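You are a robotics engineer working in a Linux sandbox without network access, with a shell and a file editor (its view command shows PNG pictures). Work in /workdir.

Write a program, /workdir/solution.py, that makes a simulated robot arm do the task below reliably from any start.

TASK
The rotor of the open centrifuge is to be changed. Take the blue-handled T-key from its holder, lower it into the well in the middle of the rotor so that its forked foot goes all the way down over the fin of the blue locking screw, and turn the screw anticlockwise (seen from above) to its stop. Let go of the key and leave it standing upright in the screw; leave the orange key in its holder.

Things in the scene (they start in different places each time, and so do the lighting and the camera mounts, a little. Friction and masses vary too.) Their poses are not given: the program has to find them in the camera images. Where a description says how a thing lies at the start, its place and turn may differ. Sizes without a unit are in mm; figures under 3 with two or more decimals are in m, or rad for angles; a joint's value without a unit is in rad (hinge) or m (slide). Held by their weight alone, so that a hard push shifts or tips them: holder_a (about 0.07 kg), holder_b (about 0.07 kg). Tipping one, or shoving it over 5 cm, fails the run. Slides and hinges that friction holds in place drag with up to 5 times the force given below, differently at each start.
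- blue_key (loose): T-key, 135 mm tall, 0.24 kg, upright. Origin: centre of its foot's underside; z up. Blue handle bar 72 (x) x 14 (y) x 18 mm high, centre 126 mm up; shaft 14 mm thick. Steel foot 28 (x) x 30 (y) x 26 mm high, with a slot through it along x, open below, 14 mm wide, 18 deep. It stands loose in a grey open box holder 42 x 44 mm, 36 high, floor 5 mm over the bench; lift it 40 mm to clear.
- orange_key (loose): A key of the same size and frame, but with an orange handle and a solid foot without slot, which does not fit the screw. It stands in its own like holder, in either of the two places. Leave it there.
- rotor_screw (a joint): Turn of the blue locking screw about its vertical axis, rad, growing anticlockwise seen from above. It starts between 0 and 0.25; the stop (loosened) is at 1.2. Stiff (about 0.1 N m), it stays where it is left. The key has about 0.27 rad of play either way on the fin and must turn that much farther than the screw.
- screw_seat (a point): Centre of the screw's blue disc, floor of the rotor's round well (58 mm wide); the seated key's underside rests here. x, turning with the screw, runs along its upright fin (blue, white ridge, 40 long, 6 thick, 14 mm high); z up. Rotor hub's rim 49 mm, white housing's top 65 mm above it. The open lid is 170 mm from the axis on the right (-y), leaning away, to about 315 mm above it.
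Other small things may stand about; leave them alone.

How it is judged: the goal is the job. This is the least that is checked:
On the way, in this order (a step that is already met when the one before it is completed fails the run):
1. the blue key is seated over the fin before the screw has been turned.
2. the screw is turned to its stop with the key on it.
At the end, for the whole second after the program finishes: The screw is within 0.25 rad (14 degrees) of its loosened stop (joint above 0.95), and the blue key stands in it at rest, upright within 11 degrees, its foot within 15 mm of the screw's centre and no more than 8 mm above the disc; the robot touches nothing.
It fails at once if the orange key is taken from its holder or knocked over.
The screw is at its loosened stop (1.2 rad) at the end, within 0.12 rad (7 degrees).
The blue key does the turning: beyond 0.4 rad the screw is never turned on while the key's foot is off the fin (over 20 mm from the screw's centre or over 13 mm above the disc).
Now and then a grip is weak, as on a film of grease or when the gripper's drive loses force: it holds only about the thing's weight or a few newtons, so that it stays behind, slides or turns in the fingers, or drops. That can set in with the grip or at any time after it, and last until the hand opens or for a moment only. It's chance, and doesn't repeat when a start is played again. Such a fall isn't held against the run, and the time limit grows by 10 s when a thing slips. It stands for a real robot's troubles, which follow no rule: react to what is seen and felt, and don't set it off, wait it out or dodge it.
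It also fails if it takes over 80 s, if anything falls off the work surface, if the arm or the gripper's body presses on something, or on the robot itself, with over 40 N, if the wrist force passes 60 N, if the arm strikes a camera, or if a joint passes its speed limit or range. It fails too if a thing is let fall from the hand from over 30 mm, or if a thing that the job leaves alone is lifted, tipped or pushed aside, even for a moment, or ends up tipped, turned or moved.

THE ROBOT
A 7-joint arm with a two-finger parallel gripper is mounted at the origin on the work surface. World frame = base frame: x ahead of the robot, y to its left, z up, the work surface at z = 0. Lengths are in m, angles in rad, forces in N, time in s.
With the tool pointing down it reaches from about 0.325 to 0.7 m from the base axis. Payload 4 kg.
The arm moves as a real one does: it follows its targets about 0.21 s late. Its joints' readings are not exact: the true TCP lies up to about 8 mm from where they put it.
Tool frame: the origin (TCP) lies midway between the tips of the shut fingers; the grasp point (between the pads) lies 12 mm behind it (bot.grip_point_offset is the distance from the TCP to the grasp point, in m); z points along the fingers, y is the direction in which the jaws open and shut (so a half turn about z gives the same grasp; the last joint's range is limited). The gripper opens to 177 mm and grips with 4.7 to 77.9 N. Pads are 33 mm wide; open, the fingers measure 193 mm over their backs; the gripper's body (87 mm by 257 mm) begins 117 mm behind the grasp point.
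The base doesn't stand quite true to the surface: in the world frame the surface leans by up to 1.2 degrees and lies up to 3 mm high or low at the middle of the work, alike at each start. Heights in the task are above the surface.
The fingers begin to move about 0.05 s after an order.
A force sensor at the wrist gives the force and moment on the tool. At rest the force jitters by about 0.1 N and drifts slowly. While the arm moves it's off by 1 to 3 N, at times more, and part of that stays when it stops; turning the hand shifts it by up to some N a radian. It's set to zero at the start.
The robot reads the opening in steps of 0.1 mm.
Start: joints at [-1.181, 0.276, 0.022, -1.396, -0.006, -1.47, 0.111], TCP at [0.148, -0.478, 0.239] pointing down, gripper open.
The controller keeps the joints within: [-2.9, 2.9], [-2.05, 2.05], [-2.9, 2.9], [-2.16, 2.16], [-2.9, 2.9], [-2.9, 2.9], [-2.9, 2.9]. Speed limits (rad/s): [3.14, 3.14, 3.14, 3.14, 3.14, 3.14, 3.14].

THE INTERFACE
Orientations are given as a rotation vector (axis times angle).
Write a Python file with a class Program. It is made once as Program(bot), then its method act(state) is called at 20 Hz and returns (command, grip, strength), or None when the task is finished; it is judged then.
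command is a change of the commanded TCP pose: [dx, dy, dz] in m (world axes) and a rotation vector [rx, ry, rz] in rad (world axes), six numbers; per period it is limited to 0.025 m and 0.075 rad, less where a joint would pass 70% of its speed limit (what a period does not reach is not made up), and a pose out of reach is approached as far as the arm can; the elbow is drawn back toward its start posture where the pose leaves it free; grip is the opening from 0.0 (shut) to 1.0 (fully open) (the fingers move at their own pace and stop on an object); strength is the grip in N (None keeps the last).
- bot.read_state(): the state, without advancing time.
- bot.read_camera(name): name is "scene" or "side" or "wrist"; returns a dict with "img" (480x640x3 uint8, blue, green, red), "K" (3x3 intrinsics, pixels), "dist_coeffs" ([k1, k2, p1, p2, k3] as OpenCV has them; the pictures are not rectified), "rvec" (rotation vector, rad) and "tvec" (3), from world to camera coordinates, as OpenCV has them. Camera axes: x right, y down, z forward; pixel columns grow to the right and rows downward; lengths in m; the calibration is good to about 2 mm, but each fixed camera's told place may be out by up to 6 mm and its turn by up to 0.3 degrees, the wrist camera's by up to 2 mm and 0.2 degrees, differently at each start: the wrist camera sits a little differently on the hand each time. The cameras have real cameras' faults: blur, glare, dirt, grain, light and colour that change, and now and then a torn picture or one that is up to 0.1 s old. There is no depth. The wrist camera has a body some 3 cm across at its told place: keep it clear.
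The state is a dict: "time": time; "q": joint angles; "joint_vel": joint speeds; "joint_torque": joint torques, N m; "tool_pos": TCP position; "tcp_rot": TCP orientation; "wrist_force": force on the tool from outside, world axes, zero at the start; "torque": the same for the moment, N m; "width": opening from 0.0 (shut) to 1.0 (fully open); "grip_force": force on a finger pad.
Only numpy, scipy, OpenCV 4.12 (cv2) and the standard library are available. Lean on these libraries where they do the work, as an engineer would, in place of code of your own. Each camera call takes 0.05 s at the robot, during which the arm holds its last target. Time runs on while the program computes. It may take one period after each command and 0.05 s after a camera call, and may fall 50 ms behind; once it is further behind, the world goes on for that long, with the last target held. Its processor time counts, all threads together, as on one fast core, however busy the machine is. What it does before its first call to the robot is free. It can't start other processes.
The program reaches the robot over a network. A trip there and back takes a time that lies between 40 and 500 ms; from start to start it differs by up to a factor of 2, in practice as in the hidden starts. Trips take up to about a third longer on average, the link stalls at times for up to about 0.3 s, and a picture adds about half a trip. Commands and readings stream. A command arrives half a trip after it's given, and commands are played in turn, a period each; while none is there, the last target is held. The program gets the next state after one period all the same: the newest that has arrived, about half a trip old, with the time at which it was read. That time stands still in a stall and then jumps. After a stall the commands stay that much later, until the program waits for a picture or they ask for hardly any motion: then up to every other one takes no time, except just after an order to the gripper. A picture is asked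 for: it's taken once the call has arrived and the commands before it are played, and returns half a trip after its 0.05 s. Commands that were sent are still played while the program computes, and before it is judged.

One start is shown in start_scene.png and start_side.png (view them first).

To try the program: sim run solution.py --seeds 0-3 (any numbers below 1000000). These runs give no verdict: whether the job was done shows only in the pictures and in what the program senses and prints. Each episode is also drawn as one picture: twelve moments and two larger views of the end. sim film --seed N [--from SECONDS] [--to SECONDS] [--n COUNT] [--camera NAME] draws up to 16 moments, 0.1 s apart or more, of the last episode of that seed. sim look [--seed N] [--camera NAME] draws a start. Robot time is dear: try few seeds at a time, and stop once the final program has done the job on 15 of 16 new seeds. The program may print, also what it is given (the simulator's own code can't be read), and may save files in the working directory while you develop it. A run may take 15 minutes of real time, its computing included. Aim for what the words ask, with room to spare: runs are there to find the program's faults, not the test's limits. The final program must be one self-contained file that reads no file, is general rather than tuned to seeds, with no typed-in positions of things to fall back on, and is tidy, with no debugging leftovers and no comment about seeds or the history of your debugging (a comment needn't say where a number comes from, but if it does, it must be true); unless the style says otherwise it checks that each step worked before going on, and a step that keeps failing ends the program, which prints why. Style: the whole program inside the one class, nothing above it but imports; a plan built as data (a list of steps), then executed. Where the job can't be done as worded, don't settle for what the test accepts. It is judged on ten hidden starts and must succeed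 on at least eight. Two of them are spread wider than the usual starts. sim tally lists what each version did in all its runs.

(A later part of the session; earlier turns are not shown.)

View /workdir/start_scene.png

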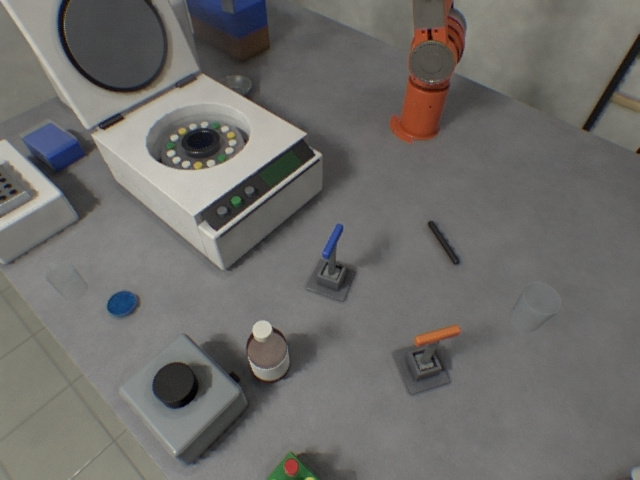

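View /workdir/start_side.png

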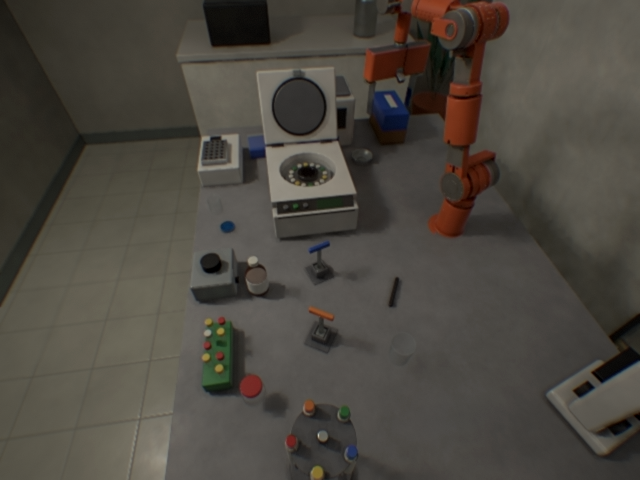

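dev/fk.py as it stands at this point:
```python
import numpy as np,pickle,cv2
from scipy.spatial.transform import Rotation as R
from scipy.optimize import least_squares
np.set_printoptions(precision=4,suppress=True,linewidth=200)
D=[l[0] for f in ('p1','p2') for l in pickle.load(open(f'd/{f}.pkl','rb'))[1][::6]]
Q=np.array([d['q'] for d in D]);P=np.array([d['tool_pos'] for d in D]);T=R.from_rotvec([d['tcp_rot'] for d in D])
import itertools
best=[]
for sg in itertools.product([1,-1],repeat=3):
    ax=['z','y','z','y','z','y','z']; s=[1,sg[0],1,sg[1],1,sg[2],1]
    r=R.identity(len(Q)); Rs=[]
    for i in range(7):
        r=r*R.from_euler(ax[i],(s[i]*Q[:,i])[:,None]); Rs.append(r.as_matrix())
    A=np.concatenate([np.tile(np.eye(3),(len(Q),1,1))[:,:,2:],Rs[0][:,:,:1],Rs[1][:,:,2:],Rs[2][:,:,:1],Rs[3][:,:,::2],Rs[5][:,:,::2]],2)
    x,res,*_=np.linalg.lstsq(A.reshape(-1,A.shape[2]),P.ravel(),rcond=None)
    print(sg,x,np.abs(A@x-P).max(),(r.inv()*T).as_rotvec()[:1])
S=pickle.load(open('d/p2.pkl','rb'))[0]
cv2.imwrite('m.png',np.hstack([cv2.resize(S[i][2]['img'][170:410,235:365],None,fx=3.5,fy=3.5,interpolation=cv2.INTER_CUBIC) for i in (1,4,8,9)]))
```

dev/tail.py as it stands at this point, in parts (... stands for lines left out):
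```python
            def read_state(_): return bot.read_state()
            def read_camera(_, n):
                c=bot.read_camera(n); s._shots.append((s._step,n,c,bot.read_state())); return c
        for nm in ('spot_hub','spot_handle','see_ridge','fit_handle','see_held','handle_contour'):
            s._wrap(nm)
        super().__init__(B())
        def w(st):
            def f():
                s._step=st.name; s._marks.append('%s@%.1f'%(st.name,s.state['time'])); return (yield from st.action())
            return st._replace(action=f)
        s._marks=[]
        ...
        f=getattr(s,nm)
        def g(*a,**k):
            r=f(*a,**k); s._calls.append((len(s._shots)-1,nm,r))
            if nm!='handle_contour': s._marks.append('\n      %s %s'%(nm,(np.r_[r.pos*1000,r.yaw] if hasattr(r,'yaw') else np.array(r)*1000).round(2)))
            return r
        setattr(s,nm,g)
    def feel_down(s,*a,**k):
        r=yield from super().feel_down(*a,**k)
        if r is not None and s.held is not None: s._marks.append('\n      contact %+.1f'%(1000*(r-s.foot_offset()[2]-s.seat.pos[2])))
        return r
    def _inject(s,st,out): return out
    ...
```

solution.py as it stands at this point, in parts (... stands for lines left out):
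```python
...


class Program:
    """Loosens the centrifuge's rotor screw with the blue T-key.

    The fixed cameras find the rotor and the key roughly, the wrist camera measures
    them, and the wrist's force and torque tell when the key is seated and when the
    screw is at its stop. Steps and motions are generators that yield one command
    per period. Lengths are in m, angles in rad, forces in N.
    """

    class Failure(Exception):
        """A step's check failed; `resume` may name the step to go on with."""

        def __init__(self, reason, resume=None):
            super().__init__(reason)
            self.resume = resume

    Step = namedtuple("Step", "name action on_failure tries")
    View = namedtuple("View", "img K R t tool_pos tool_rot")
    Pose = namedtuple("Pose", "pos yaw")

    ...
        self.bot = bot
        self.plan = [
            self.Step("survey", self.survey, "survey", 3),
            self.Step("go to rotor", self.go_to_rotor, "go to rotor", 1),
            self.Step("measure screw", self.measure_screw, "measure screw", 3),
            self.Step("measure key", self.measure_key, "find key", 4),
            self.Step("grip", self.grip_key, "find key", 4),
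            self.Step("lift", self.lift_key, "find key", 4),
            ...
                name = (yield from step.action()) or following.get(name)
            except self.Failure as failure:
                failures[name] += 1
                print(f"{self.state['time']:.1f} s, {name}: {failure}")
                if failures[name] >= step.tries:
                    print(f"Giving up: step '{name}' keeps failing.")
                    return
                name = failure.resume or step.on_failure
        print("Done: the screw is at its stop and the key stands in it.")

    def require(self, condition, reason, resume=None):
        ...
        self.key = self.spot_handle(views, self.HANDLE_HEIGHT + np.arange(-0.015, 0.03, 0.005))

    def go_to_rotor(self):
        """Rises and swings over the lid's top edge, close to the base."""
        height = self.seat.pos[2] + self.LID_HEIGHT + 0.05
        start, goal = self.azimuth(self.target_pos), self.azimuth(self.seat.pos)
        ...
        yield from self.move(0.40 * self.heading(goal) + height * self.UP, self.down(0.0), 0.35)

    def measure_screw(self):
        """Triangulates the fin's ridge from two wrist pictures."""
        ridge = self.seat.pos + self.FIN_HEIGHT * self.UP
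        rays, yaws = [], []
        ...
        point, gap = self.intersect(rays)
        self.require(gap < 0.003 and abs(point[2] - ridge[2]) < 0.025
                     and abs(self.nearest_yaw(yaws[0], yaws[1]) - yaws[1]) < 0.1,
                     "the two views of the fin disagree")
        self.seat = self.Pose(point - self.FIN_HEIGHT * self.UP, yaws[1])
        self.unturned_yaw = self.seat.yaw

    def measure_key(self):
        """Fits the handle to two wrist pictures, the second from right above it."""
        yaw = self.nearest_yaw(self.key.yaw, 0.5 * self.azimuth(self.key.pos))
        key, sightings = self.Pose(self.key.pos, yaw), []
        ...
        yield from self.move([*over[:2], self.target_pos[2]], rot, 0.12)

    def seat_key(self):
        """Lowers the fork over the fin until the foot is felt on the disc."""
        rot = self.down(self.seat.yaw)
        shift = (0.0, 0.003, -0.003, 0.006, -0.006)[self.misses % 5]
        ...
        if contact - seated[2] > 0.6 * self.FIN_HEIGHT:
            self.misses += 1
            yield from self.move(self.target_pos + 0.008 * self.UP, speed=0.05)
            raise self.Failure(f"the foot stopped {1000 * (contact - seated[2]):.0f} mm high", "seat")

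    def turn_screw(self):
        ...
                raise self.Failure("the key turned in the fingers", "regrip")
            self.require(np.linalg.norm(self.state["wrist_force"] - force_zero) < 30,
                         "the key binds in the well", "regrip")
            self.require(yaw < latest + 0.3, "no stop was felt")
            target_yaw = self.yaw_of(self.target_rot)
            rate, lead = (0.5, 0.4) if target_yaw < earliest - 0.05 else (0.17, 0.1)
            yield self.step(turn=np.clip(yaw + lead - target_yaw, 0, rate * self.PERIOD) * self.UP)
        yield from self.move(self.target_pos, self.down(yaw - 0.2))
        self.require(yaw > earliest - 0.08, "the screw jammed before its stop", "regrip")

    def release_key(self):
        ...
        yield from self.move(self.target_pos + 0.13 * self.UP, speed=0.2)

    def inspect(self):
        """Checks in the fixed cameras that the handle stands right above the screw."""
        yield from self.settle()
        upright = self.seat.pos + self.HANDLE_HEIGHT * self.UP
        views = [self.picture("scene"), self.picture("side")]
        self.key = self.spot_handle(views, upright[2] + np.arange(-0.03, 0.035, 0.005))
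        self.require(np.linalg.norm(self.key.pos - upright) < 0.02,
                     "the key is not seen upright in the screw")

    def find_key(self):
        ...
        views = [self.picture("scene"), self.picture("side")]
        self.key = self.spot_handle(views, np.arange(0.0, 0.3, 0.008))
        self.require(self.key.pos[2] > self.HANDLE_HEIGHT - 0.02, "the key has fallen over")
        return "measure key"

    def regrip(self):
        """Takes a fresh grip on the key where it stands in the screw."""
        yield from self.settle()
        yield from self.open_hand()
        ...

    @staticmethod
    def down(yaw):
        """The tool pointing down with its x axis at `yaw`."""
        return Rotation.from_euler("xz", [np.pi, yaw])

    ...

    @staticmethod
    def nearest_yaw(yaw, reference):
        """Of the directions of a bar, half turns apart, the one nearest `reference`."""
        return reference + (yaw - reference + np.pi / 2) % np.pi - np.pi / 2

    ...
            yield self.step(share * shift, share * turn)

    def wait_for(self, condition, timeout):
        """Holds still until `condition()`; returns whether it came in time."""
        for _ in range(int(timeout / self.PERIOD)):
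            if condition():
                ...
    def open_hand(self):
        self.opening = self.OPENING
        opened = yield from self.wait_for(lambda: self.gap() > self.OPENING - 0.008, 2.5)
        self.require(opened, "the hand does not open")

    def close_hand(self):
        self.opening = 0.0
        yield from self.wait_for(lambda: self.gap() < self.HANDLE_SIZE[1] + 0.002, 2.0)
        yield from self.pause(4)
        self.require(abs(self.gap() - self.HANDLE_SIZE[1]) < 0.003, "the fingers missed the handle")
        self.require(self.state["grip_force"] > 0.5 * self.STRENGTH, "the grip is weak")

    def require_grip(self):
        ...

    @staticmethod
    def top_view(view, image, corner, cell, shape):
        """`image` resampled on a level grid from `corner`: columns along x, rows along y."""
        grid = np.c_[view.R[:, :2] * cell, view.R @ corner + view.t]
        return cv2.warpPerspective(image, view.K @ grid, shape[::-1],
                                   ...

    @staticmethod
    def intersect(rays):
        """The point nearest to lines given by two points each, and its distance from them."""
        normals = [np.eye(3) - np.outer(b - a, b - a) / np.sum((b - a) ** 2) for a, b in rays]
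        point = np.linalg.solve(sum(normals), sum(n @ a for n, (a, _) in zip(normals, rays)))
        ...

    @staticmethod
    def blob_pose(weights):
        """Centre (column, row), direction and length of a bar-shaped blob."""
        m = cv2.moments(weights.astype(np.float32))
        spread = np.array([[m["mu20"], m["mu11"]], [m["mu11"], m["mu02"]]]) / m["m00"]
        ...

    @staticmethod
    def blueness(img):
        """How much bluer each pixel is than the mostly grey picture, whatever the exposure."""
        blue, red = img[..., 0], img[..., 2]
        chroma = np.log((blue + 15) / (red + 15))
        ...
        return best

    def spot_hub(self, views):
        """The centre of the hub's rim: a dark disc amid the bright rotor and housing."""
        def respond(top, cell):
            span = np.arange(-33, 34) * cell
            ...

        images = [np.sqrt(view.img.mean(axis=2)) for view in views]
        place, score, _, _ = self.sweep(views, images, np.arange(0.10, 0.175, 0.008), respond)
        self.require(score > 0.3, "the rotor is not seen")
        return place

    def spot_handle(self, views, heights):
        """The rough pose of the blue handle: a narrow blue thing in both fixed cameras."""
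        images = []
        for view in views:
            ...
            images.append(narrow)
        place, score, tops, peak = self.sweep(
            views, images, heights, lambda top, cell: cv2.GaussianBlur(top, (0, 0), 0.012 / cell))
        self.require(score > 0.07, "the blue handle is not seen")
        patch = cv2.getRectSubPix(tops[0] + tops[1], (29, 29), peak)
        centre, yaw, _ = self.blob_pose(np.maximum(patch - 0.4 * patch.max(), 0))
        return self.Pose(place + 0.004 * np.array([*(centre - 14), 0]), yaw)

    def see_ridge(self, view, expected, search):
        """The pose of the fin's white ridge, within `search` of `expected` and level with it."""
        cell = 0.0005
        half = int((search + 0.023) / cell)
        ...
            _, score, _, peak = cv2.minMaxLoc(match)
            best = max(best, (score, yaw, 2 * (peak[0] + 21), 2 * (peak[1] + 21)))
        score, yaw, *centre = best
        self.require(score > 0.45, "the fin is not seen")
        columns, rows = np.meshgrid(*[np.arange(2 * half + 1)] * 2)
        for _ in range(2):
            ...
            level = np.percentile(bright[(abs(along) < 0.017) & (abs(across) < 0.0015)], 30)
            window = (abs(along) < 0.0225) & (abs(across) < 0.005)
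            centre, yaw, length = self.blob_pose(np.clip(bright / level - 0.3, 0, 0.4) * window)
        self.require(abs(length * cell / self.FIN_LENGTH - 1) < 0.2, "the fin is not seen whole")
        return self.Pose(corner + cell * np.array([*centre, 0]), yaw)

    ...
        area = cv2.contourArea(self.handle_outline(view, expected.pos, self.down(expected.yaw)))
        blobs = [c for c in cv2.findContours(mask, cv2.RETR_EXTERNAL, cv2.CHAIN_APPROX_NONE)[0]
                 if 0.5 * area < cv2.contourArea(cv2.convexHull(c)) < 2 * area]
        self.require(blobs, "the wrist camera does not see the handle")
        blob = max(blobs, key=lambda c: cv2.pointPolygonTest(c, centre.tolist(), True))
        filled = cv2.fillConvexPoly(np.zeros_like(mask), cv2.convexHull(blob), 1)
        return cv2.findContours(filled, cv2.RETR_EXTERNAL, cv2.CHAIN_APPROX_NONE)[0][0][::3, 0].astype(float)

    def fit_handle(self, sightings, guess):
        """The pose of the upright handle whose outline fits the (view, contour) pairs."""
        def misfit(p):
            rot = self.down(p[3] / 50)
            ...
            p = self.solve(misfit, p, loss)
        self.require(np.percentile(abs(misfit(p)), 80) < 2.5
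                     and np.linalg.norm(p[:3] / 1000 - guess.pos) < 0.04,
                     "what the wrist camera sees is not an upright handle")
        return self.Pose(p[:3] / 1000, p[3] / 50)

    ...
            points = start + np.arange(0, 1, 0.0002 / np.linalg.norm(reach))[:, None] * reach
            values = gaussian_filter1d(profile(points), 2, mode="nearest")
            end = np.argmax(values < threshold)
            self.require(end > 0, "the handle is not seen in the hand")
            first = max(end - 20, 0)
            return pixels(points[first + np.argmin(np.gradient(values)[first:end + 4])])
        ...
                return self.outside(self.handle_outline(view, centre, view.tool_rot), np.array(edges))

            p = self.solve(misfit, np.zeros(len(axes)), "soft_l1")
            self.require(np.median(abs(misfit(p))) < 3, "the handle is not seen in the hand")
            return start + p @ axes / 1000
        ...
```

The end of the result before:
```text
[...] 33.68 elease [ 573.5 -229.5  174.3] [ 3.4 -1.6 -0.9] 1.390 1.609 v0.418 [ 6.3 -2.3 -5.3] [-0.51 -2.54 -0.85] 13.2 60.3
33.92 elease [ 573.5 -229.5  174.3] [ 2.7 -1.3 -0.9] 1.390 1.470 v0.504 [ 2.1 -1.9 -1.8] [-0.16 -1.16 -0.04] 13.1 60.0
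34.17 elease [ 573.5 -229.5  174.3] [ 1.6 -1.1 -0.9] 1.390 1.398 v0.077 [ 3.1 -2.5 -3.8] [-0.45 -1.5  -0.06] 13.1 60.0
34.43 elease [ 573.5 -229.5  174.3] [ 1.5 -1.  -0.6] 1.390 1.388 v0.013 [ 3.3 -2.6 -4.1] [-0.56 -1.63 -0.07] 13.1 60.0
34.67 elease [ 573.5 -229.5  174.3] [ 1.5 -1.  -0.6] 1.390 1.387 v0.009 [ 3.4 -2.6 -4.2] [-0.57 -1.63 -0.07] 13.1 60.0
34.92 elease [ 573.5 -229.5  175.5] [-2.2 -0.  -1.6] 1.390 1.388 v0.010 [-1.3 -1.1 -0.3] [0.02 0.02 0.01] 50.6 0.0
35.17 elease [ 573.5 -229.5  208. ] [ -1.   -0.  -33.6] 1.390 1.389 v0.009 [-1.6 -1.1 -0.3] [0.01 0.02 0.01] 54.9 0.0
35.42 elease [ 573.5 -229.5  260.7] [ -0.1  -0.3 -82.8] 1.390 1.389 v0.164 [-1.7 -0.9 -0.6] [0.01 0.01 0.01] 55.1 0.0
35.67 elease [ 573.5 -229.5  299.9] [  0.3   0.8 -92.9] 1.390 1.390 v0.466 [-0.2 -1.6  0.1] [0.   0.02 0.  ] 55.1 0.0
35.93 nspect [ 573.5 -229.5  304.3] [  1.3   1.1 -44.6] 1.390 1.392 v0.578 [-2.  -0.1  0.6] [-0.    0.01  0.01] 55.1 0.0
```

```bash
cd /workdir; cat > dev/fk.py <<'E'
import numpy as np,pickle,glob
from scipy.spatial.transform import Rotation as R
from scipy.optimize import least_squares
np.set_printoptions(precision=4,suppress=True,linewidth=200)
D=[l[0] for f in ('p1','p2') for l in pickle.load(open(f'd/{f}.pkl','rb'))[1][::6]]+[l[1] for f in glob.glob('d/r*.pkl') for l in pickle.load(open(f,'rb'))[1][::10]]
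Q=np.array([d['q'] for d in D]);P=np.array([d['tool_pos'] for d in D]);T=R.from_rotvec([d['tcp_rot'] for d in D])
def chain(Q,s):
    r=R.identity(len(Q)); Rs=[]
    for i in range(7):
        r=r*R.from_euler('zyzyzyz'[i],(s[i]*Q[:,i])[:,None]); Rs.append(r.as_matrix())
    return np.concatenate([np.tile(np.eye(3),(len(Q),1,1))[:,:,2:]]+Rs[:6],2),r
for s in ([1,1,1,-1,1,-1,1],[1,-1,1,1,1,1,1]):
    A,r=chain(Q,s); x=np.linalg.lstsq(A.reshape(-1,A.shape[2]),P.ravel(),rcond=1e-5)[0]
    print(x,np.abs(A@x-P).max(),(r.inv()*T).magnitude().std())
    if np.abs(A@x-P).max()<.003: best=s,x,(r.inv()*T)[0]
s,x,off=best
def ik(p,rot,q0):
    def f(q):
        A,r=chain(q[None],s); return np.r_[(A@x)[0]-p,.3*((r*off)*rot.inv()).as_rotvec()[0],1e-3*(q-q0)]
    lim=np.array([2.9,2.05,2.9,2.16,2.9,2.9,2.9]); o=least_squares(f,q0,bounds=(-lim,lim)); return o.x,np.linalg.norm(o.fun[:6])
for z in (.1,.2,.28,.35,.45):
    print(z,[round(float(r),2) for r in np.arange(.2,.85,.02) if ik(np.array([r,0,z]),R.from_euler('x',np.pi),np.array([0,.3,0,-1.4,0,-1.4,0]))[1]<1e-3])
E
python3 dev/fk.py
```

```text
[ 0.1169 -0.      0.0328  0.1169  0.      0.0328  0.2243 -0.     -0.0329  0.2243  0.     -0.0329  0.1876 -0.     -0.0263  0.1877 -0.     -0.0263  0.3888] 8.881784197001252e-16 1.1027567460797272e-16
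[ 0.1792  0.486   0.0032  0.1792 -0.4758  0.0032 -0.1823  0.2007  0.0408 -0.1823 -0.0172  0.0408  0.1674 -0.002  -0.0705  0.1674 -0.4938 -0.0705 -0.3532] 0.056588563494677835 1.1948068046060545e-16
0.1 [0.2, 0.22, 0.24, 0.26, 0.28, 0.3, 0.32, 0.34, 0.36, 0.38, 0.4, 0.42, 0.44, 0.46, 0.48, 0.5, 0.52, 0.54, 0.56, 0.58, 0.6, 0.62, 0.64, 0.66, 0.68, 0.7, 0.72, 0.74, 0.76, 0.78]
0.2 [0.2, 0.22, 0.24, 0.26, 0.28, 0.3, 0.32, 0.34, 0.36, 0.38, 0.4, 0.42, 0.44, 0.46, 0.48, 0.5, 0.52, 0.54, 0.56, 0.58, 0.6, 0.62, 0.64, 0.66, 0.68, 0.7, 0.72, 0.74]
0.28 [0.2, 0.22, 0.24, 0.26, 0.28, 0.3, 0.32, 0.34, 0.36, 0.38, 0.4, 0.42, 0.44, 0.46, 0.48, 0.5, 0.52, 0.54, 0.56, 0.58, 0.6, 0.62, 0.64, 0.66, 0.68, 0.7]
0.35 [0.2, 0.22, 0.24, 0.26, 0.28, 0.3, 0.32, 0.34, 0.36, 0.38, 0.4, 0.42, 0.44, 0.46, 0.48, 0.5, 0.52, 0.54, 0.56, 0.58, 0.6, 0.62, 0.64, 0.66]
0.45 [0.2, 0.22, 0.24, 0.26, 0.28, 0.3, 0.32, 0.34, 0.36, 0.38, 0.4, 0.42, 0.44, 0.46, 0.48, 0.5, 0.52, 0.54, 0.56]
```

```bash
cd /workdir; cat > solution.py <<'E'
from collections import Counter, deque, namedtuple

import cv2
import numpy as np
from scipy.ndimage import gaussian_filter1d
from scipy.optimize import least_squares
from scipy.spatial.transform import Rotation


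class Program:
    """Loosens the centrifuge's rotor screw with the blue T-key.

    The fixed cameras find the rotor and the key roughly, the wrist camera measures
    them, and the wrist's force and torque tell when the key is seated and when the
    screw is at its stop. Steps and motions are generators that yield one command
    per period. Lengths are in m, angles in rad, forces in N.
    """

    class Failure(Exception):
        """A step's check failed; `resume` may name the step to go on with."""

        def __init__(self, reason, resume=None):
            super().__init__(reason)
            self.resume = resume

    Step = namedtuple("Step", "name action on_failure tries")
    View = namedtuple("View", "img K R t tool_pos tool_rot")
    Pose = namedtuple("Pose", "pos yaw")

    PERIOD = 0.05
    UP = np.array([0.0, 0.0, 1.0])
    HOLD = np.zeros(6)

    # The key; heights are above its foot.
    HANDLE_SIZE = np.array([0.072, 0.014, 0.018])
    HANDLE_ROUNDING = 0.003
    HANDLE_HEIGHT = 0.126
    HOLDER_FLOOR = 0.005

    # The centrifuge; heights are above the screw's disc.
    FIN_LENGTH, FIN_HEIGHT = 0.040, 0.014
    RIM_HEIGHT, HOUSING_HEIGHT, LID_HEIGHT = 0.049, 0.065, 0.315
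    HUB_RADIUS = 0.040
    PLAY = 0.27
    SCREW_TRAVEL = (0.95, 1.2)

    # The robot.
    REACH = (0.28, 0.78)
    FULL_OPENING, OPENING = 0.177, 0.046
    STRENGTH = 60.0
    GRIP_DEPTH = 0.034      # of the handle's centre behind the fingertips
    SLIP = 0.004            # a larger slide of the key in the fingers counts as a slip

    def __init__(self, bot):
        cv2.setNumThreads(1)
        self.bot = bot
        self.plan = [
            self.Step("survey", self.survey, "survey", 4),
            self.Step("go to rotor", self.go_to_rotor, "go to rotor", 2),
            self.Step("measure screw", self.measure_screw, "measure screw", 4),
            self.Step("measure key", self.measure_key, "find key", 4),
            self.Step("grip", self.grip_key, "back off", 4),
            self.Step("lift", self.lift_key, "put back", 4),
            self.Step("carry", self.carry_key, "carry", 5),
            self.Step("seat", self.seat_key, "seat", 5),
            self.Step("turn", self.turn_screw, "regrip", 5),
            self.Step("release", self.release_key, "release", 2),
            self.Step("inspect", self.inspect, "inspect", 3),
        ]
        self.repairs = [
            self.Step("put back", self.put_back, "back off", 3),
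            self.Step("back off", self.back_off, "back off", 2),
            self.Step("find key", self.find_key, "find key", 3),
            self.Step("regrip", self.regrip, "find key", 4),
        ]
        self.failures = Counter()
        self.state = bot.read_state()
        self.recent = deque(maxlen=4)
        self.target_pos = np.array(self.state["tool_pos"])
        self.target_rot = self.tool_rot()
        self.looks = 0
        self.opening = self.OPENING
        self.seat = None            # Pose of the screw's disc, yaw along the fin
        self.unturned_yaw = None    # of the fin before any turning
        self.key = None             # Pose of the standing handle's centre, yaw along the bar
        self.held = None            # the held handle's centre in the tool frame
        self.held_end = None        # x of its inner end in the tool frame when it was gripped
        self.slipped = False
        self.commands = self.execute()

    def act(self, state):
        self.state = state
        self.recent.append(state)
        command = next(self.commands, None)
        if command is None:
            return None
        return command, self.opening / self.FULL_OPENING, self.STRENGTH

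    def execute(self):
        """Runs the plan. A step returns nothing to go on in order, or the next step's name."""
        steps = {step.name: step for step in self.plan + self.repairs}
        following = {a.name: b.name for a, b in zip(self.plan, self.plan[1:])}
        name = self.plan[0].name
        while name:
            step = steps[name]
            try:
                name = (yield from step.action()) or following.get(name)
            except self.Failure as failure:
                self.failures[name] += 1
                print(f"{self.state['time']:.1f} s, {name}: {failure}")
                if self.failures[name] >= step.tries:
                    print(f"Giving up: step '{name}' keeps failing.")
                    return
                name = failure.resume or step.on_failure
        print("Done: the screw is at its stop and the key stands in it.")

    def require(self, condition, reason, resume=None):
        if not condition:
            raise self.Failure(reason, resume)

    # ------------------------------------------------------------------ steps

    def survey(self):
        """Finds the rotor and the blue key in the fixed cameras."""
        yield self.HOLD
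        views = self.overviews()
        self.seat = self.Pose(self.spot_hub(views) - self.RIM_HEIGHT * self.UP, 0.0)
        self.key = self.spot_handle(
            views, self.HOLDER_FLOOR + self.HANDLE_HEIGHT + np.array([-0.006, 0, 0.006]),
            lambda places: self.apart(places, self.seat.pos) > 0.15)

    def go_to_rotor(self):
        """Rises and swings over the lid's top edge, close to the base."""
        height = (self.seat.pos[2] + self.LID_HEIGHT + 0.055) * self.UP
        start, goal = self.azimuth(self.target_pos), self.azimuth(self.seat.pos)
        yield from self.move(0.46 * self.heading(start) + height, self.down(start), 0.35)
        yield from self.move(0.40 * self.heading(goal) + height, self.down(0.0), 0.35)
        self.require(np.linalg.norm(self.state["wrist_force"]) < 25, "the hand has struck something")

    def measure_screw(self):
        """Triangulates the fin's ridge from two wrist pictures."""
        ridge = self.Pose(self.seat.pos + self.FIN_HEIGHT * self.UP, None)
        aside = 0.015 * (0, 1, -1, 2)[self.failures["measure screw"]]
        rays, yaws = [], []
        for back, height, search in ((0.025, 0.175, 0.045), (0.11, 0.16, 0.012)):
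            yield from self.move(ridge.pos + [-back, aside, height], self.down(0.0))
            view = yield from self.look()
            ridge = self.see_ridge(view, ridge.pos, search)
            rays.append((-view.R.T @ view.t, ridge.pos))
            yaws.append(self.nearest_yaw(ridge.yaw, 0.0))
        point, miss = self.intersect(rays)
        self.require(miss < 0.003 and abs(point[2] - ridge.pos[2]) < 0.03 and np.ptp(yaws) < 0.12,
                     "the two views of the fin disagree")
        self.unturned_yaw = np.mean(yaws)
        self.seat = self.Pose(point - self.FIN_HEIGHT * self.UP, self.unturned_yaw)

    def measure_key(self):
        """Fits the handle to two wrist pictures, the second from right above it."""
        yaw = self.nearest_yaw(self.key.yaw, 0.5 * self.azimuth(self.key.pos))
        key, sightings = self.Pose(self.key.pos, yaw), []
        for back, height in ((0.075, 0.10), (0.0, 0.06)):
            yield from self.move(key.pos - back * self.heading(key.yaw) + height * self.UP,
                                 self.down(key.yaw))
            view = yield from self.look()
            sightings.append((view, self.handle_contour(view, key)))
            key = self.fit_handle(sightings, key)
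        self.key = key

    def grip_key(self):
        """Grips the handle and notes how it sits between the pads."""
        yield from self.move(self.key.pos - self.GRIP_DEPTH * self.UP, self.down(self.key.yaw), 0.15)
        yield from self.settle()
        yield from self.close_hand()
        view = yield from self.look(0)
        self.held = view.tool_rot.inv().apply(self.key.pos - view.tool_pos) * [1, 0, 1]
        self.held_end = self.see_held_end(view)
        self.held[1] = self.see_held_middle(view)
        self.slipped = False

    def lift_key(self):
        """Checks that the key follows the hand while its foot is still inside the holder."""
        yield from self.move(self.target_pos + 0.022 * self.UP, speed=0.08)
        self.track_slide((yield from self.look()))
        self.require(not self.slipped, "the key slips in the fingers")

    def carry_key(self):
        """Brings the key beside the well, measures the fin anew and lines the key up."""
        height = self.seat.pos[2] + self.HOUSING_HEIGHT + 0.045 + self.foot_offset()[2]
        hover = self.seat.pos - (0.05 + 0.006 * self.failures["carry"]) * self.heading(self.seat.yaw)
        yield from self.move([*self.target_pos[:2], height], speed=0.15)
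        self.require_key()
        yield from self.move([*hover[:2], height], self.down(self.seat.yaw), 0.24)
        view = yield from self.look()
        self.require_key()
        self.track_slide(view)
        ridge = self.see_ridge(view, self.seat.pos + self.FIN_HEIGHT * self.UP, 0.012)
        self.seat = self.Pose(ridge.pos - self.FIN_HEIGHT * self.UP,
                              self.nearest_yaw(ridge.yaw, self.unturned_yaw + 0.6))
        rot = self.down(self.seat.yaw)
        over = self.seat.pos - rot.apply(self.foot_offset())
        yield from self.move([*over[:2], self.target_pos[2]], rot, 0.12)

    def seat_key(self):
        """Lowers the fork over the fin until the foot is felt on the disc."""
        rot = self.down(self.seat.yaw)
        aside = 0.003 * (0, 1, -1, 2, -2)[self.failures["seat"]]
        seated = self.seat.pos - rot.apply(self.foot_offset() + [0, aside, 0])
        unsure = self.slipped and not self.failures["seat"]
        clearance = 0.008 + (self.RIM_HEIGHT if unsure else self.FIN_HEIGHT)
        yield from self.move(seated + clearance * self.UP, rot, 0.1)
        yield from self.settle()
        self.require_key()
        yield self.step(np.clip(seated - self.state["tool_pos"], -0.003, 0.003) * [1, 1, 0])
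        contact = yield from self.feel_down(clearance + 0.01, 0.005 if unsure else 0.0035)
        self.require_key()
        self.require(contact is not None, "the key gives way in the fingers", "regrip")
        if contact - seated[2] > (0.8 if self.slipped else 0.6) * self.FIN_HEIGHT:
            yield from self.move(self.target_pos + 0.008 * self.UP, speed=0.05)
            raise self.Failure(f"the foot stopped {1000 * (contact - seated[2]):.0f} mm high")
        return "regrip" if self.slipped else None

    def turn_screw(self):
        """Turns anticlockwise until the torque shows the stop, then back into the play."""
        engaged = self.unturned_yaw + self.PLAY
        earliest, latest = (engaged + travel for travel in self.SCREW_TRAVEL)
        yield from self.settle()
        zero, gap = self.state, self.gap()
        drags, felt = [], 0
        while felt < 2:
            yaw, target_yaw = self.yaw_of(self.tool_rot()), self.yaw_of(self.target_rot)
            torque = zero["torque"][2] - self.state["torque"][2]
            felt = felt + 1 if torque > (max(np.median(drags), 0.2) if drags else 0.6) + 0.35 else 0
            if engaged + 0.15 < yaw < earliest - 0.15 and torque > 0.06:
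                drags.append(torque)
            self.require_key()
            if self.gap() > gap + 0.003 or self.force_since(zero) > 30:
                yield from self.turn_back(yaw - 0.25)
                raise self.Failure("the key twists in the fingers or binds")
            self.require(yaw < latest + 0.25, "no stop was felt", "carry")
            rate, lead = (0.5, 0.4) if target_yaw < earliest - 0.06 else (0.17, 0.08)
            yield self.pivot(np.clip(yaw + lead - target_yaw, 0, rate * self.PERIOD))
        yield from self.turn_back(yaw - 0.2)
        self.require(yaw > earliest - 0.08, "the screw jammed before its stop")

    def release_key(self):
        yield from self.settle()
        yield from self.open_hand()
        yield from self.move(self.target_pos + 0.11 * self.UP, speed=0.2)

    def inspect(self):
        """Checks in the fixed cameras that the handle stands right above the screw."""
        yield from self.pause(8)
        upright = self.seat.pos + self.HANDLE_HEIGHT * self.UP
        key = self.spot_handle(self.overviews(), [upright[2]],
                               lambda places: self.apart(places, upright) < 0.08)
        self.require(self.apart(key.pos, upright) < 0.02, "the key is not seen upright in the screw")

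    # ---------------------------------------------------------------- repairs

    def put_back(self):
        """Stands a badly held key back on its holder's floor."""
        yield from self.move([*self.target_pos[:2], self.key.pos[2] + self.held[2] + 0.004], speed=0.04)
        yield from self.settle()
        return "back off"

    def back_off(self):
        """Lets go and rises, for a fresh look at the key."""
        yield from self.open_hand()
        yield from self.move([*self.target_pos[:2], self.key.pos[2] + 0.06], speed=0.2)
        return "measure key"

    def find_key(self):
        """Looks for the key anywhere near the way from its last place to the screw."""
        yield from self.open_hand()
        yield from self.move([*self.target_pos[:2], self.seat.pos[2] + 0.25])
        yield from self.pause(8)
        start, goal = self.key.pos, self.seat.pos
        key = self.spot_handle(
            self.overviews(), np.arange(0.0, goal[2] + 0.21, 0.008),
            lambda p: self.apart(p, start) + self.apart(p, goal) < self.apart(start, goal) + 0.25)
        height = key.pos[2] - self.HANDLE_HEIGHT
        if self.apart(key.pos, goal) < 0.03 and abs(height - goal[2]) < 0.025:
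            yaw = self.nearest_yaw(key.yaw, self.unturned_yaw + 0.6)
            yield from self.move([*goal[:2], self.target_pos[2]], self.down(yaw))
            self.held = np.array([0.0, 0.0, -self.GRIP_DEPTH])
            return "regrip"
        self.require(min(abs(height), abs(height - goal[2] - self.HOUSING_HEIGHT)) < 0.025,
                     "the key has fallen over, and this program cannot stand it up")
        self.key = key
        return "measure key"

    def regrip(self):
        """Takes a fresh grip on the key where it stands in the screw."""
        yield from self.settle()
        yield from self.open_hand()
        self.held = self.held * [1, 1, 0] - self.GRIP_DEPTH * self.UP
        yield from self.move(self.seat.pos - self.target_rot.apply(self.foot_offset()), speed=0.1)
        yield from self.settle()
        yield from self.close_hand()
        self.slipped = False
        return "turn"

    # ----------------------------------------------------------------- motion

    @staticmethod
    def down(yaw):
        """The tool pointing down with its x axis at `yaw`."""
        return Rotation.from_euler("xz", [np.pi, yaw])

    @staticmethod
    def heading(yaw):
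        return np.array([np.cos(yaw), np.sin(yaw), 0.0])

    @staticmethod
    def azimuth(vector):
        return np.arctan2(vector[1], vector[0])

    @staticmethod
    def apart(a, b):
        """Distance seen from above."""
        return np.linalg.norm(a[..., :2] - b[..., :2], axis=-1)

    @staticmethod
    def nearest_yaw(yaw, reference):
        """Of the directions of a bar, half turns apart, the one nearest `reference`."""
        return reference + (yaw - reference + np.pi / 2) % np.pi - np.pi / 2

    def yaw_of(self, rot):
        return self.azimuth(rot.apply([1, 0, 0]))

    def tool_rot(self):
        return Rotation.from_rotvec(np.array(self.state["tcp_rot"]))

    def gap(self):
        return self.state["width"] * self.FULL_OPENING

    def force_since(self, earlier):
        return np.linalg.norm(np.subtract(self.state["wrist_force"], earlier["wrist_force"]))

    def foot_offset(self):
        """The held key's foot in the tool frame."""
        return self.held + [0, 0, self.HANDLE_HEIGHT]

    def step(self, shift=(0, 0, 0), turn=(0, 0, 0)):
        """One period's command, booked on the target pose."""
        self.target_pos = self.target_pos + shift
        self.target_rot = Rotation.from_rotvec(turn) * self.target_rot
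        return np.r_[shift, turn]

    def pivot(self, angle):
        """One period's turn about the held key's axis."""
        axis = self.target_rot.apply([self.held[0], 0, 0])
        return self.step(np.cross(axis, angle * self.UP), angle * self.UP)

    def shares(self, duration):
        """The share of a smoothly starting and ending move that falls in each period."""
        phase = np.linspace(0, 1, int((duration + 0.25) / self.PERIOD) + 1)
        return np.diff(3 * phase ** 2 - 2 * phase ** 3)

    def move(self, pos, rot=None, speed=0.3):
        """A straight move at a mean of `speed`, its goal drawn in to where the arm reaches."""
        pos = np.array(pos, float)
        pos[:2] *= min(1.0, (0.88 - 0.7 * pos[2]) / np.linalg.norm(pos[:2]))
        shift = pos - self.target_pos
        turn = np.zeros(3) if rot is None else (rot * self.target_rot.inv()).as_rotvec()
        for share in self.shares(max(np.linalg.norm(shift) / speed, np.linalg.norm(turn) / 0.8)):
            yield self.step(share * shift, share * turn)

    def turn_back(self, yaw):
        angle = yaw - self.yaw_of(self.target_rot)
        for share in self.shares(abs(angle) / 0.8):
            yield self.pivot(share * angle)

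    def pause(self, periods):
        for _ in range(periods):
            yield self.HOLD

    def wait_for(self, condition, timeout):
        """Holds still until `condition()`; returns whether it came in time."""
        for _ in range(int(timeout / self.PERIOD)):
            if condition():
                return True
            yield self.HOLD
        return False

    def settle(self):
        """Waits until the readings, which come late, show the tool at rest at its target."""
        def arrived():
            earlier = self.recent[0]
            return (self.state["time"] - earlier["time"] > 0.1
                    and np.linalg.norm(np.subtract(self.state["tool_pos"], earlier["tool_pos"])) < 0.0006
                    and np.linalg.norm(self.state["tool_pos"] - self.target_pos) < 0.005
                    and (self.tool_rot() * self.target_rot.inv()).magnitude() < 0.02)

        yield from self.pause(8)
        yield from self.wait_for(arrived, 1.3)

    def look(self, periods=12):
        """A wrist picture at rest; the booked target is averaged toward the arm's readings."""
        yield from self.pause(periods)
        view = self.picture("wrist")
        self.looks += 1
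        error = view.tool_pos - self.target_pos
        gain = 1.0 if np.linalg.norm(error) > 0.005 else 1 / min(self.looks, 3)
        self.step(gain * error, gain * (view.tool_rot * self.target_rot.inv()).as_rotvec())
        return view

    def feel_down(self, distance, lead):
        """Lowers until contact and eases off; returns the TCP's height at contact, or None.

        The target is kept at most `lead` ahead of the arm's reading, which bounds the
        force however late the readings come.
        """
        zero = np.median([state["wrist_force"][2] for state in self.recent])
        lowest, felt = self.target_pos[2] - distance, 0
        for _ in range(int(15 / self.PERIOD)):
            height = self.state["tool_pos"][2]
            felt = felt + 1 if self.state["wrist_force"][2] - zero > 6 else 0
            if felt >= 2:
                yield from self.move([*self.target_pos[:2], height + 0.003], speed=0.03)
                return height
            if height < lowest:
                break
            yield self.step(-np.clip(self.target_pos[2] - height + lead, 0, lead / 4) * self.UP)
        return None

    def open_hand(self):
        self.opening = self.OPENING
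        opened = yield from self.wait_for(lambda: self.gap() > self.OPENING - 0.006, 2.5)
        self.require(opened, "the hand does not open")

    def close_hand(self):
        self.opening = 0.0
        yield from self.wait_for(lambda: self.gap() < self.HANDLE_SIZE[1] + 0.002, 2.0)
        yield from self.pause(4)
        self.require(abs(self.gap() - self.HANDLE_SIZE[1]) < 0.003, "the fingers missed the handle")
        self.require(self.state["grip_force"] > 0.5 * self.STRENGTH, "the grip is weak")

    def require_key(self):
        self.require(self.gap() > self.HANDLE_SIZE[1] - 0.004, "the key has left the hand", "find key")

    # ----------------------------------------------------------------- vision

    def picture(self, camera):
        shot = self.bot.read_camera(camera)
        self.state = self.bot.read_state()
        K = np.array(shot["K"], float)
        img = cv2.undistort(cv2.medianBlur(shot["img"], 3), K, np.array(shot["dist_coeffs"], float))
        return self.View(img.astype(np.float32), K, cv2.Rodrigues(np.array(shot["rvec"], float))[0],
                         np.ravel(shot["tvec"]), np.array(self.state["tool_pos"]), self.tool_rot())

    def overviews(self):
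        return [self.picture("scene"), self.picture("side")]

    @staticmethod
    def project(view, points):
        pixels = (points @ view.R.T + view.t) @ view.K.T
        return pixels[..., :2] / pixels[..., 2:]

    @staticmethod
    def from_tool(view, points):
        return view.tool_pos + view.tool_rot.apply(points)

    @staticmethod
    def top_view(view, image, corner, cell, shape):
        """`image` resampled on a level grid from `corner`: columns along x, rows along y."""
        grid = np.c_[view.R[:, :2] * cell, view.R @ corner + view.t]
        return cv2.warpPerspective(image, view.K @ grid, shape[::-1],
                                   flags=cv2.INTER_LINEAR | cv2.WARP_INVERSE_MAP)

    @staticmethod
    def intersect(rays):
        """The point nearest to lines given by two points each, and its distance from them."""
        across = [(a, np.eye(3) - np.outer(b - a, b - a) / np.sum((b - a) ** 2)) for a, b in rays]
        point = np.linalg.solve(sum(m for _, m in across), sum(m @ a for a, m in across))
        return point, max(np.linalg.norm(m @ (point - a)) for a, m in across)

    def bar_pose(self, weights):
        """Centre (column, row), direction and length of a bar-shaped blob."""
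        m = cv2.moments(weights.astype(np.float32))
        self.require(m["m00"] > 0, "nothing is seen there")
        variances, axes = np.linalg.eigh([[m["mu20"], m["mu11"]], [m["mu11"], m["mu02"]]])
        return (np.array([m["m10"], m["m01"]]) / m["m00"], self.azimuth(axes[:, 1]),
                np.sqrt(12 * variances[1] / m["m00"]))

    @staticmethod
    def blueness(view):
        """How much bluer each pixel is than the mostly grey picture, whatever the exposure."""
        chroma = np.log((view.img[..., 0] + 15) / (view.img[..., 2] + 15))
        return cv2.GaussianBlur(chroma - np.median(chroma[:380:4, ::4]), (0, 0), 0.8)

    def solid_blue(self, view):
        """Blueness with the streaks that highlights leave along the handle closed."""
        return cv2.morphologyEx(self.blueness(view), cv2.MORPH_CLOSE, np.ones((3, 9), np.uint8))

    def sweep(self, views, images, heights, cell, respond, allowed):
        """The allowed place in reach where top views of both `images` respond most.

        Returns the place, its score and a patch of the top views centred on it.
        """
        inner, outer = self.REACH
        grid = np.dstack(np.meshgrid(np.arange(0, outer, cell), np.arange(-outer, outer, cell)))
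        radius = np.linalg.norm(grid, axis=2)
        mask = (radius > inner) & (radius < outer) & allowed(grid)
        best = None
        for height in heights:
            tops = [self.top_view(view, image, np.r_[grid[0, 0], height], cell, mask.shape)
                    for view, image in zip(views, images)]
            first, second = (np.maximum(respond(top), 0) for top in tops)
            _, score, _, peak = cv2.minMaxLoc(np.sqrt(first * second) * mask)
            if best is None or score > best[1]:
                best = np.r_[grid[peak[::-1]], height], score, cv2.getRectSubPix(sum(tops), (29, 29), peak)
        return best

    def spot_hub(self, views):
        """The centre of the hub's rim: a dark disc amid the bright rotor and housing."""
        cell, half = 0.004, 33
        radius = cell * np.hypot(*np.mgrid[-half:half + 1, -half:half + 1])
        pattern = np.interp(radius - self.HUB_RADIUS, [-0.008, 0.008, 0.06, 0.08], [-1.0, 0.3, 0.3, 0.6])

        def respond(top):
            return cv2.matchTemplate(np.pad(top, half, "edge"), pattern.astype(np.float32),
                                     cv2.TM_CCOEFF_NORMED)

        images = [np.sqrt(view.img.mean(axis=2)) for view in views]
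        place, score, _ = self.sweep(views, images, np.arange(0.108, 0.16, 0.006), cell, respond,
                                     lambda places: True)
        self.require(score > 0.25, "the rotor is not seen")
        return place

    def spot_handle(self, views, heights, allowed):
        """The rough pose of the blue handle: a narrow blue thing in both fixed cameras."""
        cell, images = 0.004, []
        for view in views:
            blue = np.maximum(self.blueness(view), 0)
            size = int(view.K[0, 0] * 0.045) | 1
            narrow = cv2.morphologyEx(blue, cv2.MORPH_TOPHAT, np.ones((size, size), np.uint8))
            pads = self.from_tool(view, [[0, 0, -0.015], [0, 0, -0.055]])
            for other_blue in (*pads, self.seat.pos + self.RIM_HEIGHT * self.UP):
                radius = 0.04 * view.K[0, 0] / (view.R @ other_blue + view.t)[2]
                cv2.circle(narrow, self.project(view, other_blue).astype(int).tolist(), int(radius), 0, -1)
            images.append(np.minimum(narrow, 0.6))
        place, score, patch = self.sweep(views, images, heights, cell,
                                         lambda top: cv2.GaussianBlur(top, (0, 0), 0.012 / cell), allowed)
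        self.require(score > 0.05, "the blue handle is not seen")
        centre, yaw, _ = self.bar_pose(np.maximum(patch - 0.4 * patch.max(), 0))
        return self.Pose(place + cell * np.r_[centre - len(patch) // 2, 0], yaw)

    def see_ridge(self, view, expected, search):
        """The pose of the fin's white ridge, within `search` of `expected` and level with it."""
        def bar_frame(x, y, yaw):
            return abs(x * np.cos(yaw) + y * np.sin(yaw)), abs(y * np.cos(yaw) - x * np.sin(yaw))

        cell = 0.0005
        half = int((search + 0.023) / cell)
        corner = expected - [half * cell, half * cell, 0]
        red = self.top_view(view, view.img[..., 2].copy(), corner, cell, (2 * half + 1,) * 2)
        y, x = 2 * cell * np.mgrid[-21:22, -21:22]
        matches = []
        for yaw in np.arange(0, np.pi, 0.12):
            along, across = bar_frame(x, y, yaw)
            bar = np.clip((0.0035 - across) / 0.002, 0, 1) * (along < self.FIN_LENGTH / 2)
            _, score, _, peak = cv2.minMaxLoc(
                cv2.matchTemplate(red[::2, ::2], bar.astype(np.float32), cv2.TM_CCOEFF_NORMED))
            matches.append((score, yaw, 2 * (peak[0] + 21), 2 * (peak[1] + 21)))
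        score, yaw, *centre = max(matches)
        self.require(score > 0.4, "the fin is not seen")

        bright = cv2.morphologyEx(cv2.GaussianBlur(red, (0, 0), 1.0), cv2.MORPH_TOPHAT,
                                  cv2.getStructuringElement(cv2.MORPH_ELLIPSE, (25, 25)))
        rows, columns = np.indices(red.shape)
        for _ in range(2):
            along, across = bar_frame((columns - centre[0]) * cell, (rows - centre[1]) * cell, yaw)
            level = max(np.percentile(bright[(along < 0.017) & (across < 0.0015)], 30), 1.0)
            window = (along < 0.0225) & (across < 0.005)
            centre, yaw, length = self.bar_pose(np.clip(bright / level - 0.3, 0, 0.4) * window)
        self.require(abs(length * cell / self.FIN_LENGTH - 1) < 0.2, "the fin is not seen whole")
        return self.Pose(corner + cell * np.r_[centre, 0], yaw)

    def handle_outline(self, view, key):
        """The outline in `view` of the handle's rounded top; from above its flanks look pale."""
        inner = self.HANDLE_SIZE / 2 - self.HANDLE_ROUNDING
        points = [(inner + self.HANDLE_ROUNDING * self.heading(angle)) * [x, y, -1]
                  for x in (-1, 1) for y in (-1, 1) for angle in np.linspace(0, np.pi / 2, 4)]
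        pixels = self.project(view, key.pos + self.down(key.yaw).apply(points))
        return cv2.convexHull(pixels.astype(np.float32))

    def handle_contour(self, view, expected):
        """Pixels round the handle-sized blue blob nearest to the expected handle."""
        blue = self.solid_blue(view)
        for side in (-1, 1):
            finger = [[x, side * (self.gap() / 2 + y), z]
                      for x in (-0.02, 0.02) for y in (-0.003, 0.03) for z in (0.003, -0.11)]
            pixels = self.project(view, self.from_tool(view, finger))
            cv2.fillConvexPoly(blue, cv2.convexHull(pixels.astype(np.int32)), 0)
        centre = self.project(view, expected.pos).tolist()
        level = np.percentile(cv2.getRectSubPix(blue, (100, 100), centre), 93)
        mask = cv2.morphologyEx((blue > max(0.42 * level, 0.08)).astype(np.uint8),
                                cv2.MORPH_OPEN, np.ones((3, 3), np.uint8))
        area = cv2.contourArea(self.handle_outline(view, expected))
        hulls = map(cv2.convexHull, cv2.findContours(mask, cv2.RETR_EXTERNAL, cv2.CHAIN_APPROX_SIMPLE)[0])
        hulls = [hull for hull in hulls if 0.5 * area < cv2.contourArea(hull) < 2 * area]
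        self.require(hulls, "the wrist camera does not see the handle")
        nearest = max(hulls, key=lambda hull: cv2.pointPolygonTest(hull, centre, True))
        drawn = cv2.polylines(np.zeros_like(mask), [nearest], True, 1)
        return cv2.findNonZero(drawn)[::3, 0].astype(float)

    def fit_handle(self, sightings, guess):
        """The pose of the upright handle whose outline fits the (view, contour) pairs."""
        def pose(p):
            return self.Pose(p[:3] / 1000, p[3] / 50)

        def misfit(p):
            """In pixels; p[4] is the margin that blur adds round the outline."""
            errors = [2 * p[4]]
            for view, contour in sightings:
                outline = self.handle_outline(view, pose(p))
                errors += [cv2.pointPolygonTest(outline, pixel, True) + p[4] for pixel in contour.tolist()]
            return np.array(errors)

        p = np.r_[1000 * guess.pos, 50 * guess.yaw, 0]
        for loss in ("linear", "cauchy"):
            p = least_squares(misfit, p, lambda q: approx_fprime(q, misfit, 0.05), loss=loss,
                              max_nfev=20, ftol=1e-3).x
        self.require(np.percentile(abs(misfit(p)), 80) < 2.5 and np.linalg.norm(pose(p).pos - guess.pos) < 0.05,
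                     "what the wrist camera sees is not an upright handle")
        return pose(p)

    def held_edges(self, view, starts, reach):
        """Where the held handle's top ends on the way from `starts` by `reach` (tool frame)."""
        blue = self.solid_blue(view)
        top = self.held - (self.HANDLE_SIZE[2] / 2 - self.HANDLE_ROUNDING) * self.UP
        edges = []
        for start in starts:
            points = top + start + np.arange(0, 1, 0.0002 / np.linalg.norm(reach))[:, None] * reach
            pixels = self.project(view, self.from_tool(view, points)).astype(np.float32)
            profile = gaussian_filter1d(cv2.remap(blue, pixels[None], None, cv2.INTER_LINEAR)[0], 2)
            end = np.argmax(profile < np.clip(0.3 * np.median(profile[:20]), 0.08, 0.3))
            if end > 0:
                first = max(end - 20, 0)
                edges.append(points[first + np.argmin(np.gradient(profile)[first:end + 4])])
        self.require(edges, "the handle is not seen in the hand")
        return np.median(edges, axis=0)

    def see_held_end(self, view):
        """x of the handle's end farther from the camera, which shows between the pads."""
        return self.held_edges(view, [[0, y, 0] for y in (-0.002, 0, 0.002)], [-0.05, 0, 0])[0]

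    def see_held_middle(self, view):
        """y of the handle, which the pads centre: what is seen is the camera's own offset."""
        starts = [[self.HANDLE_SIZE[0] / 2 - back, 0, 0] for back in (0.005, 0.007, 0.009)]
        left, right = (self.held_edges(view, starts, [0, y, 0])[1] for y in (-0.016, 0.016))
        return np.clip((left + right) / 2, -0.0025, 0.0025)

    def track_slide(self, view):
        """Updates `held` for a slide along the fingers, seen as a shift of the handle's end."""
        self.require(self.gap() > self.HANDLE_SIZE[1] - 0.004, "the key stayed behind", "back off")
        camera = view.tool_rot.inv().apply(-view.R.T @ view.t - view.tool_pos)
        depth = self.held[2] - (self.HANDLE_SIZE[2] / 2 - self.HANDLE_ROUNDING) - camera[2]
        slide = depth * ((self.held_end - camera[0]) / (self.see_held_end(view) - camera[0]) - 1)
        if abs(slide) > self.SLIP:
            print(f"{self.state['time']:.1f} s: the key has slid {1000 * slide:.0f} mm in the fingers")
            self.held[2] += slide
        self.slipped |= abs(slide) > self.SLIP or self.state["grip_force"] < 0.5 * self.STRENGTH
E
sed -i 's/import least_squares/import approx_fprime, least_squares/' solution.py
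python3 - <<'E'
s=open('/workdir/dev/tail.py').read()
s=s.replace("'see_held','handle_contour'","'see_held_end','see_held_middle','handle_contour'")
s=s.replace("'\\n      %s %s'%(nm,","'| %s %s'%(nm[4:],").replace("'\\n      contact","'| contact").replace("s._marks.append('%s@%.1f'","s._marks.append('\\n    %s@%.1f'")
open('/workdir/dev/tail.py','w').write(s)
E
cat solution.py dev/tail.py > dev/run.py; sim run dev/run.py --seeds 4-9
```

```text
seed 4: ran (36.09 s, 0.06 s of it while the program computed)
  peaks (forces smoothed over 0.04 s; joint_speed as a share of its limit): {'wrist_N': 18.64, 'joint_speed': 0.34}
  printed:
    Done: the screw is at its stop and the key stands in it.
    
        survey@0.0 | _hub [ 552. -184.  138.] | _handle [428.97 294.42 131.    -2.96] 
        go to rotor@0.6 
        measure screw@3.3 | ridge [ 554.66 -183.55  103.      3.09] | ridge [ 552.72 -184.04  103.      3.09] 
        measure key@6.8 | handle [427.   301.02 117.58   0.14] | handle [426.58 300.59 128.92   0.15] 
        grip@11.0 | held_end -37.48 | held_middle 0.0 
        lift@13.8 | held_end -37.28 
        carry@15.2 | held_end -38.48 | ridge [ 553.88 -183.26   93.17    3.08] 
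        seat@20.4 | contact -0.7 
        turn@26.2 
        release@31.6 
        inspect@33.7 | _handle [ 544.49 -199.82  205.17    1.14] 
          turn: max yaw-fin 1.44, peak tz 1.47 
      saved 2194582
seed 5: ran (36.19 s, 0.28 s of it while the program computed)
  peaks (forces smoothed over 0.04 s; joint_speed as a share of its limit): {'wrist_N': 18.83, 'joint_speed': 0.43}
  printed:
    Done: the screw is at its stop and the key stands in it.
    
        survey@0.0 | _hub [568. -36. 120.] | _handle [335.69 317.76 125.     2.71] 
        go to rotor@0.6 
        measure screw@3.3 | ridge [570.14 -19.59  85.     3.05] | ridge [571.23 -20.57  85.     3.03] 
        measure key@6.7 | handle [339.65 325.14 124.65  -0.47] | handle [339.4  325.36 130.66  -0.47] 
        grip@10.8 | held_end -39.02 | held_middle 0.7 
        lift@13.7 | held_end -38.82 
        carry@15.1 | held_end -39.42 | ridge [570.29 -20.35  91.06   3.05] 
        seat@20.0 | contact +3.4 
        turn@25.3 
        release@31.6 
        inspect@33.7 | _handle [568.97 -35.42 203.06   1.24] 
          turn: max yaw-fin 1.60, peak tz 1.58 
      saved 2194563
seed 6: ran (35.49 s, 0.07 s of it while the program computed)
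  peaks (forces smoothed over 0.04 s; joint_speed as a share of its limit): {'wrist_N': 7.69, 'joint_speed': 0.29}
  printed:
    Done: the screw is at its stop and the key stands in it.
    
        survey@0.0 | _hub [ 504. -112.  120.] | _handle [472.44 239.2  125.    -2.94] 
        go to rotor@0.5 
        measure screw@3.2 | ridge [508.83 -88.09  85.    -2.95] | ridge [510.56 -89.84  85.    -2.95] 
        measure key@6.6 | handle [472.28 246.15 127.31   0.17] | handle [472.   246.19 130.94   0.17] 
        grip@10.2 | held_end -37.98 | held_middle 0.7 
        lift@13.2 | held_end -37.98 
        carry@14.6 | held_end -38.78 | ridge [510.09 -89.47  95.6   -2.95] 
        seat@19.2 | contact +0.7 
        turn@25.6 
        release@31.2 
        inspect@33.1 | _handle [ 509.23 -101.27  207.6     1.27] 
          turn: max yaw-fin 1.38, peak tz 1.71 
      saved 2194580
seed 7: ran (39.77 s, 0.07 s of it while the program computed)
  peaks (forces smoothed over 0.04 s; joint_speed as a share of its limit): {'wrist_N': 18.8, 'joint_speed': 0.32}
  printed:
    Done: the screw is at its stop and the key stands in it.
    
        survey@0.0 | _hub [ 604. -200.  150.] | _handle [519.13 464.18 137.    -2.86] 
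        go to rotor@0.6 
        measure screw@3.4 | ridge [ 601.73 -219.49  115.      3.08] | ridge [ 598.63 -220.85  115.      3.07] 
        measure key@7.1 | handle [514.14 464.86 119.93   0.31] | handle [514.   464.42 129.69   0.31] 
        grip@12.2 | held_end -37.16 | held_middle -0.4 
        lift@14.9 | held_end -36.96 
        carry@16.4 | held_end -37.76 | ridge [ 599.72 -219.97   99.09    3.07] 
        seat@22.4 | contact -6.7 
        turn@29.6 
        release@35.6 
        inspect@37.3 | _handle [ 597.42 -221.57  211.09    1.2 ] 
          turn: max yaw-fin 1.53, peak tz 1.50 
      saved 2194621
seed 8: ran (35.72 s, 0.14 s of it while the program computed)
  peaks (forces smoothed over 0.04 s; joint_speed as a share of its limit): {'wrist_N': 7.39, 'joint_speed': 0.43}
  printed:
    Done: the screw is at its stop and the key stands in it.
    
        survey@0.0 | _hub [564. -76. 126.] | _handle [408.86 207.47 137.     2.82] 
        go to rotor@0.5 
        measure screw@3.3 | ridge [565.22 -56.16  91.    -2.79] | ridge [566.47 -57.19  91.    -2.79] 
        measure key@6.7 | handle [402.46 212.45 129.95  -0.36] | handle [402.7  213.01 132.17  -0.36] 
        grip@10.2 | held_end -36.86 | held_middle -0.3 
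        lift@13.5 | held_end -36.86 
        carry@14.9 | held_end -36.86 | ridge [565.92 -57.08  97.7   -2.78] 
        seat@19.4 | contact -0.8 
        turn@24.9 
        release@31.1 
        inspect@33.4 | _handle [565.55 -75.9  209.7    1.52] 
          turn: max yaw-fin 1.44, peak tz 1.48 
      saved 2195302
seed 9: ran (35.78 s, 0.18 s of it while the program computed)
  peaks (forces smoothed over 0.04 s; joint_speed as a share of its limit): {'wrist_N': 14.73, 'joint_speed': 0.48}
  printed:
    Done: the screw is at its stop and the key stands in it.
    
        survey@0.0 | _hub [ 532. -116.  132.] | _handle [537.25 322.59 125.     2.3 ] 
        go to rotor@0.6 
        measure screw@3.3 | ridge [ 532.25 -123.96   97.     -2.83] | ridge [ 532.35 -124.73   97.     -2.83] 
        measure key@6.5 | handle [533.6  326.47 124.63  -0.82] | handle [533.72 326.74 130.3   -0.82] 
        grip@10.8 | held_end -38.56 | held_middle 0.7 
        lift@13.3 | held_end -38.36 
        carry@14.7 | held_end -38.76 | ridge [ 532.51 -123.89   97.33   -2.83] 
        seat@19.8 | contact -2.0 
        turn@25.7 
        release@31.4 
        inspect@33.4 | _handle [ 530.15 -126.05  209.33    1.42] 
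          turn: max yaw-fin 1.44, peak tz 1.66 
      saved 2195299
seed 4 drawn, picture: /workdir/pics/film_12_4.png
seed 5 drawn, picture: /workdir/pics/film_12_5.png
seed 6 drawn, picture: /workdir/pics/film_12_6.png
seed 7 drawn, picture: /workdir/pics/film_12_7.png
seed 8 drawn, picture: /workdir/pics/film_12_8.png
seed 9 drawn, picture: /workdir/pics/film_12_9.png
6 run
```

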